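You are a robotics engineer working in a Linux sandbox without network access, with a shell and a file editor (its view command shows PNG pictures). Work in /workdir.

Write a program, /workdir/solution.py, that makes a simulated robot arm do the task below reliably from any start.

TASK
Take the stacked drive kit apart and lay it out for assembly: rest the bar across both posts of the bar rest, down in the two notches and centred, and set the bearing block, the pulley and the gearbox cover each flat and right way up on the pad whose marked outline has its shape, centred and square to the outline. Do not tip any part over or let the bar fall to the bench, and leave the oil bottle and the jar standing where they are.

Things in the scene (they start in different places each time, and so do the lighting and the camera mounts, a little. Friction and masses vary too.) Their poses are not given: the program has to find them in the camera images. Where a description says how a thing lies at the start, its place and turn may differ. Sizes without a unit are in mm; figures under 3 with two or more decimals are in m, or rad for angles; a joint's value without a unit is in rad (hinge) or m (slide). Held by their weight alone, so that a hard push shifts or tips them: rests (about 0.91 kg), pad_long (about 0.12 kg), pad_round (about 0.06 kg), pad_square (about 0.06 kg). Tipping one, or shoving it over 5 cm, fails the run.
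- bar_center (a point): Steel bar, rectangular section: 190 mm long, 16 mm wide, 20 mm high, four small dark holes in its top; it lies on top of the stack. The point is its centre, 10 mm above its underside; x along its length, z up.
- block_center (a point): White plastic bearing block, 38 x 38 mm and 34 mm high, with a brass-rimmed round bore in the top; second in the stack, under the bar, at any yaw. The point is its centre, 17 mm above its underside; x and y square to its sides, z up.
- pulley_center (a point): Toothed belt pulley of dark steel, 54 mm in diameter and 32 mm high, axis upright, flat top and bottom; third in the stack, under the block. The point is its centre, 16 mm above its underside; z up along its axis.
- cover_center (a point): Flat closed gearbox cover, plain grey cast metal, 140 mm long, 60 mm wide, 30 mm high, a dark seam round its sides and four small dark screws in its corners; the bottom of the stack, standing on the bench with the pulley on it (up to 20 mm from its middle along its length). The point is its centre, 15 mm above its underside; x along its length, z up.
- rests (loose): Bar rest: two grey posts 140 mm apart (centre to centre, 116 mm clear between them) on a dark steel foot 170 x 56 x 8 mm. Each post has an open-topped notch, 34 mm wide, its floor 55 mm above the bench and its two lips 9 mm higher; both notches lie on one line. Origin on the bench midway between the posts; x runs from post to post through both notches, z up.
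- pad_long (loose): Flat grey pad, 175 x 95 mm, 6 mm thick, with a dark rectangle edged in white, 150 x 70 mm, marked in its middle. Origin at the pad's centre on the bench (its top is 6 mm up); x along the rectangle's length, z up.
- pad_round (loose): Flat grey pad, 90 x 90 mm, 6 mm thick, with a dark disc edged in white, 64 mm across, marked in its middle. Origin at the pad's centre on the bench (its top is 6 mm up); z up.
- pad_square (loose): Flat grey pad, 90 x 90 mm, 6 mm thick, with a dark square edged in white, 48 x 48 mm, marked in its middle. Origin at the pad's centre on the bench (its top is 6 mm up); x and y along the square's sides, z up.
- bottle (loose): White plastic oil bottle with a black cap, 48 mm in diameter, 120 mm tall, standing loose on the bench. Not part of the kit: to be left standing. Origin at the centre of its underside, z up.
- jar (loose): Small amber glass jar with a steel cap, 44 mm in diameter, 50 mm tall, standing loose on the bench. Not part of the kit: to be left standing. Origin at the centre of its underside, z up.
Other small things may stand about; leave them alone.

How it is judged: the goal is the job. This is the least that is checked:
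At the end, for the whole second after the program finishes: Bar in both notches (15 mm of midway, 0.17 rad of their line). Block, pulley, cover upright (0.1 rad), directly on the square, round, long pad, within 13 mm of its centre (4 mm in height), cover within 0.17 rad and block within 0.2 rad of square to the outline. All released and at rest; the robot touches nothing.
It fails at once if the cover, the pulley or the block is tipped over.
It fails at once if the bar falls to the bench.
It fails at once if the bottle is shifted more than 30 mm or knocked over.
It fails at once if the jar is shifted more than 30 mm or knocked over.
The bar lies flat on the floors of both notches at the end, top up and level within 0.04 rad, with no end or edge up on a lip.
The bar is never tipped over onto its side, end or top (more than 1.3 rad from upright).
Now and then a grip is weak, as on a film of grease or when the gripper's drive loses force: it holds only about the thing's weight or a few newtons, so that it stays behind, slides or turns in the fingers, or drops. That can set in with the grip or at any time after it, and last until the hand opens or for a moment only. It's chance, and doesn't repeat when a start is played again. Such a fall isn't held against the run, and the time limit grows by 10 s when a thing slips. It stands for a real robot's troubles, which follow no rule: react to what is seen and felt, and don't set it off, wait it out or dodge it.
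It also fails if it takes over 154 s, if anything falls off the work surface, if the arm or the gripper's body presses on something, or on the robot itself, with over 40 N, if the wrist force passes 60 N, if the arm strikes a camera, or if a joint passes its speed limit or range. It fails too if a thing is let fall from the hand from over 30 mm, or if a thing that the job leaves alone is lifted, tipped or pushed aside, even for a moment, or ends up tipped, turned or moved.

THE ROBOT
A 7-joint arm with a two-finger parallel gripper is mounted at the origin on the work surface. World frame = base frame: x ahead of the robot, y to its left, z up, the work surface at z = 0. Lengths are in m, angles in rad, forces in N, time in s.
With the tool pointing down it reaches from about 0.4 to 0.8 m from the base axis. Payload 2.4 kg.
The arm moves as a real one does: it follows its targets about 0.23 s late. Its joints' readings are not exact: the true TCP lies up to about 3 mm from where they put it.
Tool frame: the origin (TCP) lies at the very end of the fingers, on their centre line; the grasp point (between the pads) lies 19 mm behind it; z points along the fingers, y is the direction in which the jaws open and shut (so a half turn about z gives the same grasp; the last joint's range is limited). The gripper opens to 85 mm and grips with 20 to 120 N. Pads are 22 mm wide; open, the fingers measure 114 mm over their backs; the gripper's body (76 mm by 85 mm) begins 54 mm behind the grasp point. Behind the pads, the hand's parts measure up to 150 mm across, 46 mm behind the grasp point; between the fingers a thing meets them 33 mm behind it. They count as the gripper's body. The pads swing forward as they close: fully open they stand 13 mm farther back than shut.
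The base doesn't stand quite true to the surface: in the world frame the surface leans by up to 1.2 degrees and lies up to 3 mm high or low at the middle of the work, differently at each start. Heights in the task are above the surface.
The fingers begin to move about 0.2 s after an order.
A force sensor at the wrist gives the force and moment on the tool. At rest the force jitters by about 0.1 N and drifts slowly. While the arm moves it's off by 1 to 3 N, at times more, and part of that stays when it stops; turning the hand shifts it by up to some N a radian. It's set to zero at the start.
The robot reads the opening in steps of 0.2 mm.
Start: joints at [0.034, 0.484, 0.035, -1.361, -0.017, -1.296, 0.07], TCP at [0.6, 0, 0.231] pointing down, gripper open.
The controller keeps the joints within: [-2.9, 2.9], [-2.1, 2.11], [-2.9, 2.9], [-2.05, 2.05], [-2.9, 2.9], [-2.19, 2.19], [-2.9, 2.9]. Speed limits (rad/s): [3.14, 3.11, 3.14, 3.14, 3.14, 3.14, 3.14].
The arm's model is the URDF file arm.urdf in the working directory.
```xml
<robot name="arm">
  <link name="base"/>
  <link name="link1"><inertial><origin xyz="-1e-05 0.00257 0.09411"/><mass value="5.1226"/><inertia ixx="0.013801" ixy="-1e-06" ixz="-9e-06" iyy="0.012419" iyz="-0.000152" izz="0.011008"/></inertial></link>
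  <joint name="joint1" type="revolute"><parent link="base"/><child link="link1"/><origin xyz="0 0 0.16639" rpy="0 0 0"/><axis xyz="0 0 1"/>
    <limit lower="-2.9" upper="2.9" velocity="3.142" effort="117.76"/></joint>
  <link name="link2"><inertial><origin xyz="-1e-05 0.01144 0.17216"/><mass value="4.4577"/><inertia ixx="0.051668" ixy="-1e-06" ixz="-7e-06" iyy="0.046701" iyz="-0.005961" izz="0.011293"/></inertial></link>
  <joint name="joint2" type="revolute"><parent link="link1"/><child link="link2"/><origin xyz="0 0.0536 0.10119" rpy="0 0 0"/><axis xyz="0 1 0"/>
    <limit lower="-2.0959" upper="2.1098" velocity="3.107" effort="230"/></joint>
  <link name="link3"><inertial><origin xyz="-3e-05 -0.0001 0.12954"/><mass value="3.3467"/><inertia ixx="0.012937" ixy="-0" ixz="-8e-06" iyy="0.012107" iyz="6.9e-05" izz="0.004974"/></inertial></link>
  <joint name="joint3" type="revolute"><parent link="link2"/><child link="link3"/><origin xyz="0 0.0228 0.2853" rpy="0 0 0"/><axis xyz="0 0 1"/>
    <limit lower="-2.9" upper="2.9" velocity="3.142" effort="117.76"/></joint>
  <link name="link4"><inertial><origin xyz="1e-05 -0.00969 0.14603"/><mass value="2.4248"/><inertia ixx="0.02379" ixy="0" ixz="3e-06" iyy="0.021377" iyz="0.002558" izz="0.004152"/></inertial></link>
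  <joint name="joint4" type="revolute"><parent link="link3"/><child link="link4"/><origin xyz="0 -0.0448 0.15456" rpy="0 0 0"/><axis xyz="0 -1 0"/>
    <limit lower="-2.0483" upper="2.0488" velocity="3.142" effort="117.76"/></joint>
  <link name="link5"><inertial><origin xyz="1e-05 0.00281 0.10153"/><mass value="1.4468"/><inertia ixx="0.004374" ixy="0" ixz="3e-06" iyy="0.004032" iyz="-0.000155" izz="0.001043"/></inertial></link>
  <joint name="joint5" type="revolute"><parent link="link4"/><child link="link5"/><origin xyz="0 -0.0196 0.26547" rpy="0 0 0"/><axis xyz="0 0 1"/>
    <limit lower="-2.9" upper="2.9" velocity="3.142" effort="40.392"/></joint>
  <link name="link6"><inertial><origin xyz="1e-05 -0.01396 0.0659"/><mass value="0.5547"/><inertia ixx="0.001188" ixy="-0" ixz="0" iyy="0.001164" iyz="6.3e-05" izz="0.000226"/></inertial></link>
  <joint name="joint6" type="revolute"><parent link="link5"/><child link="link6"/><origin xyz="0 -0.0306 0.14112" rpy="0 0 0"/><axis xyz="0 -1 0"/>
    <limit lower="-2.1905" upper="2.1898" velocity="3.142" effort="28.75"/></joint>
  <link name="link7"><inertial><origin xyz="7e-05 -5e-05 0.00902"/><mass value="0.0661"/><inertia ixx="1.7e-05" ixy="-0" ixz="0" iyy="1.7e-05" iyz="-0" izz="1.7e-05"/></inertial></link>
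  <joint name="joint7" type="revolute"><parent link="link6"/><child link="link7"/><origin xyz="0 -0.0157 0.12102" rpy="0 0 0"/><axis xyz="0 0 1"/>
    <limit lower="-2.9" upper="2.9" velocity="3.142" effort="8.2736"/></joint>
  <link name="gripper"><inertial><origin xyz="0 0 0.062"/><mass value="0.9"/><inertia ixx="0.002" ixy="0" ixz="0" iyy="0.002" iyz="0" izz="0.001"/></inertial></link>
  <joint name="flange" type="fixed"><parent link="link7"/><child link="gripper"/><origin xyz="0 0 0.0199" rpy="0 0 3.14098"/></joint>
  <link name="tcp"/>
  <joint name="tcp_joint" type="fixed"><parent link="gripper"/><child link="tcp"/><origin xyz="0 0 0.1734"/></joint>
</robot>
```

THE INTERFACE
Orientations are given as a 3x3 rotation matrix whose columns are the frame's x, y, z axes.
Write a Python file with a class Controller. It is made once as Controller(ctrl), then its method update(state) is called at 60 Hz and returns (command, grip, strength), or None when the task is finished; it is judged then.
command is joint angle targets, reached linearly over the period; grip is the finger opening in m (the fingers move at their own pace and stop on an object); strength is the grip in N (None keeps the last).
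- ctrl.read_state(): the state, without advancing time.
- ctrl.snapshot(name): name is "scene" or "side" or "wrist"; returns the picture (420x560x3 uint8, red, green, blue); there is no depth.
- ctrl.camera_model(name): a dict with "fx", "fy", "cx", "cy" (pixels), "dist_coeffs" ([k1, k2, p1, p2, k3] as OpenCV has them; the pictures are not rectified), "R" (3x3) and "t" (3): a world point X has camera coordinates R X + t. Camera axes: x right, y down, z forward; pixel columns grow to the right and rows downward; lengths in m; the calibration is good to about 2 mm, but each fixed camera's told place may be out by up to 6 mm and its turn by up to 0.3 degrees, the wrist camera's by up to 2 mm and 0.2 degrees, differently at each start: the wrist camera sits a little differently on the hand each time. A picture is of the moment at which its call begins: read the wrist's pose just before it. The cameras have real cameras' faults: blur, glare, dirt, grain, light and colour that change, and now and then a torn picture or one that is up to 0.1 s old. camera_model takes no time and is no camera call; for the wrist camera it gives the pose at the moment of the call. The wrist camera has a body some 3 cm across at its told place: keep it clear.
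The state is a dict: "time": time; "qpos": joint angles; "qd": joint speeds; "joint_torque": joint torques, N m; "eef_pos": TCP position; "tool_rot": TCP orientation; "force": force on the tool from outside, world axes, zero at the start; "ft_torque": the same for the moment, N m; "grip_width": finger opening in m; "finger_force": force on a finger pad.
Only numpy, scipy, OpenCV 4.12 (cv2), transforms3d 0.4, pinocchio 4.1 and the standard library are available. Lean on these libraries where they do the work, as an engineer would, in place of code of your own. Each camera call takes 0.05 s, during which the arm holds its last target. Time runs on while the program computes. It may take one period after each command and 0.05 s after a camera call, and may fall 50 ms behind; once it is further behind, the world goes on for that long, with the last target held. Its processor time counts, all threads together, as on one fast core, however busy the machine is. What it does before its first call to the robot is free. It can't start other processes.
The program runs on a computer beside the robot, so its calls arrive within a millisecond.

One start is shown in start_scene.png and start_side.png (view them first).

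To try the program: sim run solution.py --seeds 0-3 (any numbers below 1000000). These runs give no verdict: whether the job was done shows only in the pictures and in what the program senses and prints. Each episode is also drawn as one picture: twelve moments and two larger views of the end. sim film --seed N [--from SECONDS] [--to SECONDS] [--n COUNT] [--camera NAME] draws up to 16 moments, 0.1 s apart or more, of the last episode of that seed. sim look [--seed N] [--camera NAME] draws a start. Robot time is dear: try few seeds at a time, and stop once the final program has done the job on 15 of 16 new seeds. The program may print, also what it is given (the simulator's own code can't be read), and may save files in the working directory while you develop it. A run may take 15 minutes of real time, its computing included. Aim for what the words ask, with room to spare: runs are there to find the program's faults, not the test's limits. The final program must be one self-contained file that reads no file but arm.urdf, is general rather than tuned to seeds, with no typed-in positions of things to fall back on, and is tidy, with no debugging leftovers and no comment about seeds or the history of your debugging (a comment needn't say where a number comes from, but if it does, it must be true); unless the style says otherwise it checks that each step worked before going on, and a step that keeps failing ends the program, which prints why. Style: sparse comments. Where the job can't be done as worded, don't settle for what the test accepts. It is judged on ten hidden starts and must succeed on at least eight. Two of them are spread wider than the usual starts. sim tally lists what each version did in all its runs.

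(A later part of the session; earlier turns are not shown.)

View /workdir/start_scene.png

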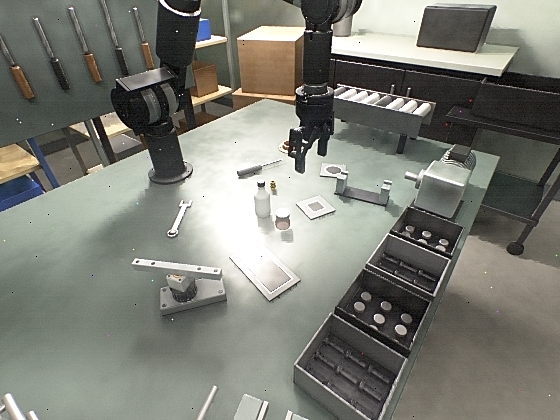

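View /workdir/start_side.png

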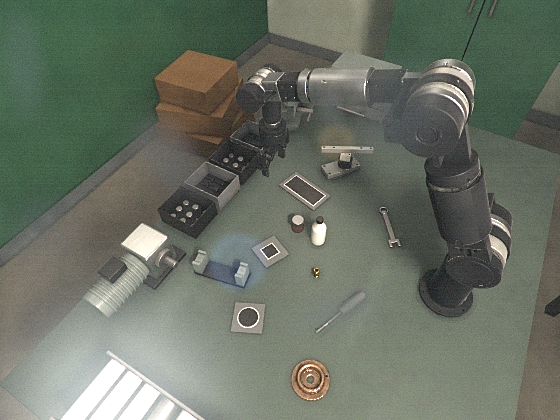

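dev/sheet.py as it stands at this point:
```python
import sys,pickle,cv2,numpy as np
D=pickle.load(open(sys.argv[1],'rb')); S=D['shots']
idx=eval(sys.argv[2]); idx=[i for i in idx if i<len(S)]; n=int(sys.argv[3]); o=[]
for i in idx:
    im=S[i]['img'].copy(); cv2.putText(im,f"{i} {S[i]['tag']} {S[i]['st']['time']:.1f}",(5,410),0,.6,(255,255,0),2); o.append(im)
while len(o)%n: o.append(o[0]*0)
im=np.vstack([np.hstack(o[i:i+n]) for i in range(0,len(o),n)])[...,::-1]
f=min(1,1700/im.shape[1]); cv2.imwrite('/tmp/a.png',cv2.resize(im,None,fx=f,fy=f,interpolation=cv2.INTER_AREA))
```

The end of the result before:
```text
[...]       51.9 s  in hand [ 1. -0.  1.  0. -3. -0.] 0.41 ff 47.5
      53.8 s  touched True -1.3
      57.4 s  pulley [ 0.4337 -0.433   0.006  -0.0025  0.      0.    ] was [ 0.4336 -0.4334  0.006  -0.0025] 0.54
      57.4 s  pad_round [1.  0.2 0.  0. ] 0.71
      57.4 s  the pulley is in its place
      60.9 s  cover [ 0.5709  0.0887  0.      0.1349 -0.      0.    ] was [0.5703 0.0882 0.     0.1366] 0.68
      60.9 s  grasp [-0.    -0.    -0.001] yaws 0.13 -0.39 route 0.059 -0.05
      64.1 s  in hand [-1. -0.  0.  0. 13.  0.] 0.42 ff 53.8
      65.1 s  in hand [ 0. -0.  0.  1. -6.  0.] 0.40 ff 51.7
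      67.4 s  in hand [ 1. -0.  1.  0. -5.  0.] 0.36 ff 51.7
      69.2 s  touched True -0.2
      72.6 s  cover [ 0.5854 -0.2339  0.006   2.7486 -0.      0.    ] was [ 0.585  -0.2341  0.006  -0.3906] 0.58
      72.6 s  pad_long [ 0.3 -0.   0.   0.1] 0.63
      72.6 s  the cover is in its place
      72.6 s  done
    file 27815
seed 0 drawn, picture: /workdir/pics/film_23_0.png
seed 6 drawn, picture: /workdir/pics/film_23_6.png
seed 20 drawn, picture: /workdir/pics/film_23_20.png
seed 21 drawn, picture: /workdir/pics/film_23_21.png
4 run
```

```bash
cd /workdir; cat > dev/tr.py <<'E'
import pickle,numpy as np,sys
np.set_printoptions(precision=2,suppress=True)
D=pickle.load(open(sys.argv[1],'rb')); a,b,n=float(sys.argv[2]),float(sys.argv[3]),int(sys.argv[4])
for st,tool,g,h,s in [l for l in D['log'] if a<l[0]['time']<b][::n]:
    print('%.2f'%st['time'],(st['eef_pos']*1e3).round(1),'cmd %.1f w %.1f ff %.2f'%(tool[2,3]*1e3,st['grip_width']*1e3,st['finger_force']),st['force'],h,s)
E
python dev/tr.py data/f0.pkl 31.6 32.7 3; echo; python dev/tr.py data/f6.pkl 92.6 93.8 3; echo;  python dev/tr.py data/f20.pkl 50.1 51.4 3; echo; python dev/tr.py data/f20.pkl 63 64.6 3; python dev/sheet.py data/f6.pkl "range(26,50,2)" 4
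```

View /tmp/a.png

```text
31.61 [396.1 399.  108.6] cmd 108.4 w 22.8 ff 0.00 [-1.06 -0.55  0.06] False 45
31.66 [396.1 399.  108.6] cmd 108.4 w 15.3 ff 20.77 [-2.09 -2.57 13.9 ] False 45
31.71 [396.3 399.1 108.7] cmd 108.4 w 14.7 ff 48.07 [-1.83 -0.79  7.99] False 45
31.76 [396.3 399.2 108.7] cmd 108.4 w 14.7 ff 48.17 [-1.6  -0.36 10.22] False 45
31.81 [396.3 399.1 108.7] cmd 108.4 w 14.7 ff 48.14 [-1.55 -0.44  9.5 ] True 45
31.91 [396.2 399.1 108.6] cmd 109.2 w 14.7 ff 47.55 [-0.58 -0.41  3.45] True 45
31.96 [396.2 399.1 108.5] cmd 111.8 w 15.8 ff 10.02 [-0.91 -0.24 -0.76] True 45
32.01 [396.2 399.1 108.5] cmd 116.1 w 15.8 ff 4.69 [-0.92 -0.41 -0.16] True 45
32.06 [396.2 399.  108.5] cmd 121.2 w 16.0 ff 4.11 [-0.42  0.05 -0.06] True 45
32.11 [395.6 398.5 108.8] cmd 125.9 w 16.0 ff 4.01 [-0.65 -0.12 -0.8 ] True 45
32.16 [394.8 397.8 110.3] cmd 129.1 w 16.0 ff 3.81 [-0.98 -0.49 -0.51] True 45
32.21 [394.6 397.8 113.5] cmd 130.5 w 16.0 ff 3.39 [-0.57 -1.07 -1.05] True 45
32.26 [394.8 398.3 117.6] cmd 130.6 w 16.0 ff 2.80 [-1.21 -0.2  -1.36] True 45
32.31 [395.3 398.7 121.8] cmd 130.6 w 16.0 ff 1.81 [-0.47 -1.44 -1.24] True 45
32.36 [395.8 399.1 125.1] cmd 130.6 w 12.6 ff 0.00 [-1.24 -0.62 -0.23] True 45
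32.41 [396.1 399.2 127.4] cmd 130.6 w 4.6 ff 0.00 [-1.23 -0.23  0.45] False 45
32.46 [396.1 399.2 128.7] cmd 130.6 w 0.2 ff 0.00 [-1.41 -0.33  0.68] False 45
32.51 [396.  399.  129.4] cmd 130.6 w 0.0 ff 0.00 [-1.07 -0.34 -0.05] False 45
32.56 [395.9 398.9 129.7] cmd 130.6 w 0.0 ff 0.00 [-1.23 -0.5  -0.09] False 45
32.61 [395.9 398.8 129.8] cmd 130.6 w 1.4 ff 0.00 [-1.18 -0.8  -0.  ] False 45
32.66 [395.8 398.8 129.9] cmd 130.6 w 8.4 ff 0.00 [-1.05 -0.77 -0.18] False 45

92.62 [483.6  99.4   7.9] cmd 7.7 w 67.5 ff 0.00 [-0.85  0.04  0.07] False 45
92.67 [483.7  99.4   7.8] cmd 7.7 w 60.2 ff 3.69 [-2.3  -0.21  5.4 ] False 45
92.72 [484.   99.4   8.1] cmd 7.7 w 59.1 ff 50.16 [-0.27  2.27 11.2 ] False 45
92.77 [484.   99.4   8.1] cmd 7.7 w 59.1 ff 50.72 [-0.96  1.55 15.22] False 45
92.82 [484.   99.4   8.1] cmd 7.7 w 59.1 ff 50.61 [-0.71  1.57 14.61] True 45
92.92 [483.9  99.3   8. ] cmd 8.2 w 59.1 ff 49.50 [-0.37  0.24  2.03] True 45
92.97 [483.8  99.3   7.9] cmd 10.3 w 59.7 ff 13.37 [-0.19  0.55  0.93] True 45
93.02 [483.8  99.3   7.9] cmd 14.4 w 59.9 ff 10.61 [0.23 0.43 0.18] True 45
93.07 [483.8  99.3   7.9] cmd 20.3 w 59.9 ff 10.16 [ 0.13  0.3  -0.36] True 45
93.12 [483.4  99.3   8.3] cmd 27.8 w 59.9 ff 9.89 [ 0.61  0.47 -1.83] True 45
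93.17 [482.7  99.   10. ] cmd 36.1 w 59.9 ff 9.30 [ 0.42  0.79 -2.78] True 45
93.22 [482.   98.5  13.4] cmd 44.3 w 59.9 ff 8.30 [-0.14 -0.28 -1.87] True 45
93.27 [481.7  98.2  18.4] cmd 51.8 w 59.9 ff 6.88 [ 0.59 -0.66 -1.24] True 45
93.32 [481.8  98.2  24.9] cmd 57.8 w 59.7 ff 5.17 [ 0.06  1.3  -0.13] True 45
93.37 [482.6  98.3  32.3] cmd 61.8 w 56.4 ff 0.00 [0.88 0.7  0.39] True 45
93.42 [483.6  98.6  39.9] cmd 63.9 w 48.8 ff 0.00 [ 0.   -0.09  2.18] True 45
93.47 [484.4  99.   46.9] cmd 64.5 w 41.1 ff 0.00 [-0.84  0.77  1.49] True 45
93.52 [484.8  99.3  52.7] cmd 64.5 w 33.3 ff 0.00 [-0.63 -1.05 -0.25] True 45
93.57 [485.   99.4  57.1] cmd 64.5 w 25.3 ff 0.00 [-0.21 -0.22 -1.49] False 45
93.62 [485.   99.4  60. ] cmd 64.5 w 17.2 ff 0.00 [-0.84  0.48 -0.26] False 45
93.67 [484.7  99.4  61.7] cmd 64.5 w 9.2 ff 0.00 [-0.88  0.4  -0.01] False 45
93.72 [484.5  99.3  62.5] cmd 64.5 w 1.4 ff 0.00 [-0.77  0.11  0.11] False 45
93.77 [484.2  99.2  63. ] cmd 64.5 w 1.6 ff 0.00 [-0.61  0.15 -0.24] False 45

50.11 [606.4 -97.5  37.8] cmd 37.6 w 53.7 ff 3.01 [-1.32  4.31  2.31] False 45
50.16 [606.6 -97.6  38.1] cmd 37.6 w 52.8 ff 48.66 [-0.24  0.52 11.19] False 45
50.21 [606.6 -97.6  38.1] cmd 37.6 w 52.8 ff 48.88 [-0.85  1.08 14.11] False 45
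50.26 [606.6 -97.6  38.1] cmd 37.6 w 52.8 ff 48.88 [-0.72  1.13 13.96] True 45
50.36 [606.5 -97.6  37.8] cmd 38.4 w 53.2 ff 24.19 [ 0.11  0.25 -1.72] True 45
50.41 [606.4 -97.6  37.6] cmd 41.1 w 53.6 ff 15.95 [0.33 0.58 0.07] True 45
50.46 [606.4 -97.6  37.7] cmd 45.6 w 53.6 ff 14.81 [ 0.34  0.38 -0.54] True 45
50.51 [606.4 -97.6  37.6] cmd 51.1 w 53.6 ff 14.63 [ 0.59  0.17 -0.75] True 45
50.56 [605.7 -97.5  38. ] cmd 56.5 w 53.6 ff 14.44 [ 0.76 -0.31 -2.34] True 45
50.61 [604.6 -97.4  39.7] cmd 60.4 w 53.6 ff 13.70 [ 0.25 -1.02 -2.12] True 45
50.66 [604.  -97.3  42.8] cmd 62.4 w 53.6 ff 12.24 [ 0.53 -0.68 -1.55] True 45
50.71 [604.3 -97.2  47.2] cmd 62.8 w 53.6 ff 10.18 [-0.09  0.72 -0.92] True 45
50.76 [605.1 -97.2  52. ] cmd 62.8 w 53.6 ff 7.87 [ 0.24  0.96 -0.4 ] True 45
50.81 [605.9 -97.1  56. ] cmd 62.8 w 53.1 ff 11.78 [ 0.12  0.24 -0.96] True 45
50.86 [606.3 -97.2  58.8] cmd 62.8 w 52.8 ff 14.09 [ 0.02  0.05 -0.89] True 45
50.91 [606.3 -97.2  60.5] cmd 62.8 w 52.3 ff 14.50 [-0.59  0.88 -0.91] True 45
50.96 [606.2 -97.3  61.3] cmd 62.8 w 52.0 ff 14.58 [-0.04  0.25 -1.3 ] True 45
51.01 [607.  -97.9  63. ] cmd 62.8 w 45.7 ff 14.45 [-0.91 -2.41 23.39] True 45
51.16 [608.5 -98.   65.6] cmd 62.8 w 22.0 ff 7.94 [ 0.2   3.   16.28] False 45
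51.21 [608.6 -98.5  65.9] cmd 62.8 w 13.9 ff 7.78 [-0.35 -2.33 15.81] False 45
51.26 [608.6 -98.3  65.9] cmd 62.8 w 5.8 ff 6.27 [ 0.42 -0.99 12.68] False 45
51.31 [608.5 -98.2  65.7] cmd 62.8 w 0.3 ff 2.66 [0.2  0.17 5.43] False 45
51.36 [608.5 -98.3  65.7] cmd 62.8 w 1.4 ff 3.93 [-0.33  0.24  7.54] False 45

63.01 [543.4  63.1  60.2] cmd 60.2 w 52.8 ff 47.48 [ 0.1  -0.01 -2.51] True 45
63.11 [543.1  63.2  60.1] cmd 60.2 w 52.8 ff 47.48 [-0.02  0.08 -2.76] True 22
63.16 [543.1  63.3  60.1] cmd 60.2 w 52.8 ff 47.48 [ 0.15  0.17 -2.52] True 22
63.21 [543.   63.4  60.1] cmd 59.8 w 52.8 ff 47.48 [ 0.3   0.07 -2.58] True 22
63.26 [543.   63.5  60.1] cmd 58.5 w 52.8 ff 47.48 [-0.06 -0.22 -2.61] True 22
63.31 [542.9  63.6  60.1] cmd 56.2 w 52.8 ff 47.39 [ 0.21  0.01 -2.57] True 22
63.36 [543.   63.8  60.1] cmd 52.8 w 53.2 ff 27.13 [ 0.13 -0.08 -2.31] True 22
63.41 [543.3  63.9  59.9] cmd 48.6 w 53.2 ff 22.78 [ 0.01 -0.26 -1.51] True 22
63.46 [543.6  64.1  59.1] cmd 44.1 w 53.1 ff 27.50 [ 0.33 -0.48 -2.48] True 22
63.51 [543.7  64.1  57.2] cmd 39.6 w 53.1 ff 27.51 [-0.16  0.39 -2.79] True 22
63.56 [543.7  64.1  54.3] cmd 35.1 w 53.1 ff 27.51 [-0.21 -0.06 -2.2 ] True 22
63.61 [543.5  64.1  50.6] cmd 30.6 w 53.1 ff 27.51 [-0.1   0.35 -2.63] True 22
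63.66 [543.3  64.1  46.4] cmd 26.2 w 53.1 ff 27.51 [-0.72  1.07 -3.07] True 22
63.71 [543.2  64.1  42. ] cmd 22.5 w 53.1 ff 27.51 [ 0.17  0.68 -1.95] True 22
63.76 [543.   64.   37.5] cmd 19.5 w 53.1 ff 27.51 [ 0.74  1.11 -2.27] True 22
63.81 [542.9  64.   33.1] cmd 17.4 w 53.1 ff 27.51 [ 0.74  0.21 -3.76] True 22
63.86 [542.9  64.   29.1] cmd 16.1 w 53.1 ff 27.52 [ 0.57  0.01 -2.86] True 22
63.91 [542.8  64.   25.4] cmd 15.7 w 53.1 ff 27.52 [-0.22 -0.4  -2.97] True 22
63.96 [542.8  64.   22.4] cmd 15.3 w 53.1 ff 27.52 [-0.08 -0.57 -3.06] True 22
64.01 [542.8  64.   20. ] cmd 14.9 w 53.1 ff 27.52 [-0.33  0.42 -3.06] True 22
64.06 [542.8  64.   18.4] cmd 14.5 w 53.1 ff 27.52 [-0.23  0.1  -2.92] True 22
64.11 [543.   63.8  17.3] cmd 14.1 w 53.1 ff 28.02 [-0.86  0.72  0.78] True 22
64.16 [543.1  63.8  17.2] cmd 17.8 w 53.1 ff 29.34 [-3.28  1.72 16.63] True 22
64.21 [543.1  63.8  17.1] cmd 17.8 w 53.1 ff 29.35 [-4.26  1.74 17.23] True 22
64.26 [543.1  63.8  17.1] cmd 17.8 w 53.1 ff 29.34 [-4.16  1.76 16.54] True 22
64.31 [543.1  63.8  17.2] cmd 17.8 w 53.1 ff 28.68 [-1.97  1.14  9.88] True 22
64.36 [543.3  63.8  17.4] cmd 17.8 w 52.6 ff 45.98 [-1.46  1.16 11.98] False 45
64.41 [543.3  63.8  17.4] cmd 17.8 w 52.5 ff 45.83 [-0.94  0.91  5.94] False 45
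64.46 [543.3  63.8  17.4] cmd 17.8 w 52.5 ff 45.84 [-0.93  1.07  6.23] False 45
64.51 [543.3  63.8  17.4] cmd 17.8 w 52.5 ff 45.84 [-0.98  1.16  6.24] False 45
64.56 [543.2  63.7  17.3] cmd 17.8 w 56.1 ff 0.00 [-0.97  0.14 -0.64] False 45
```

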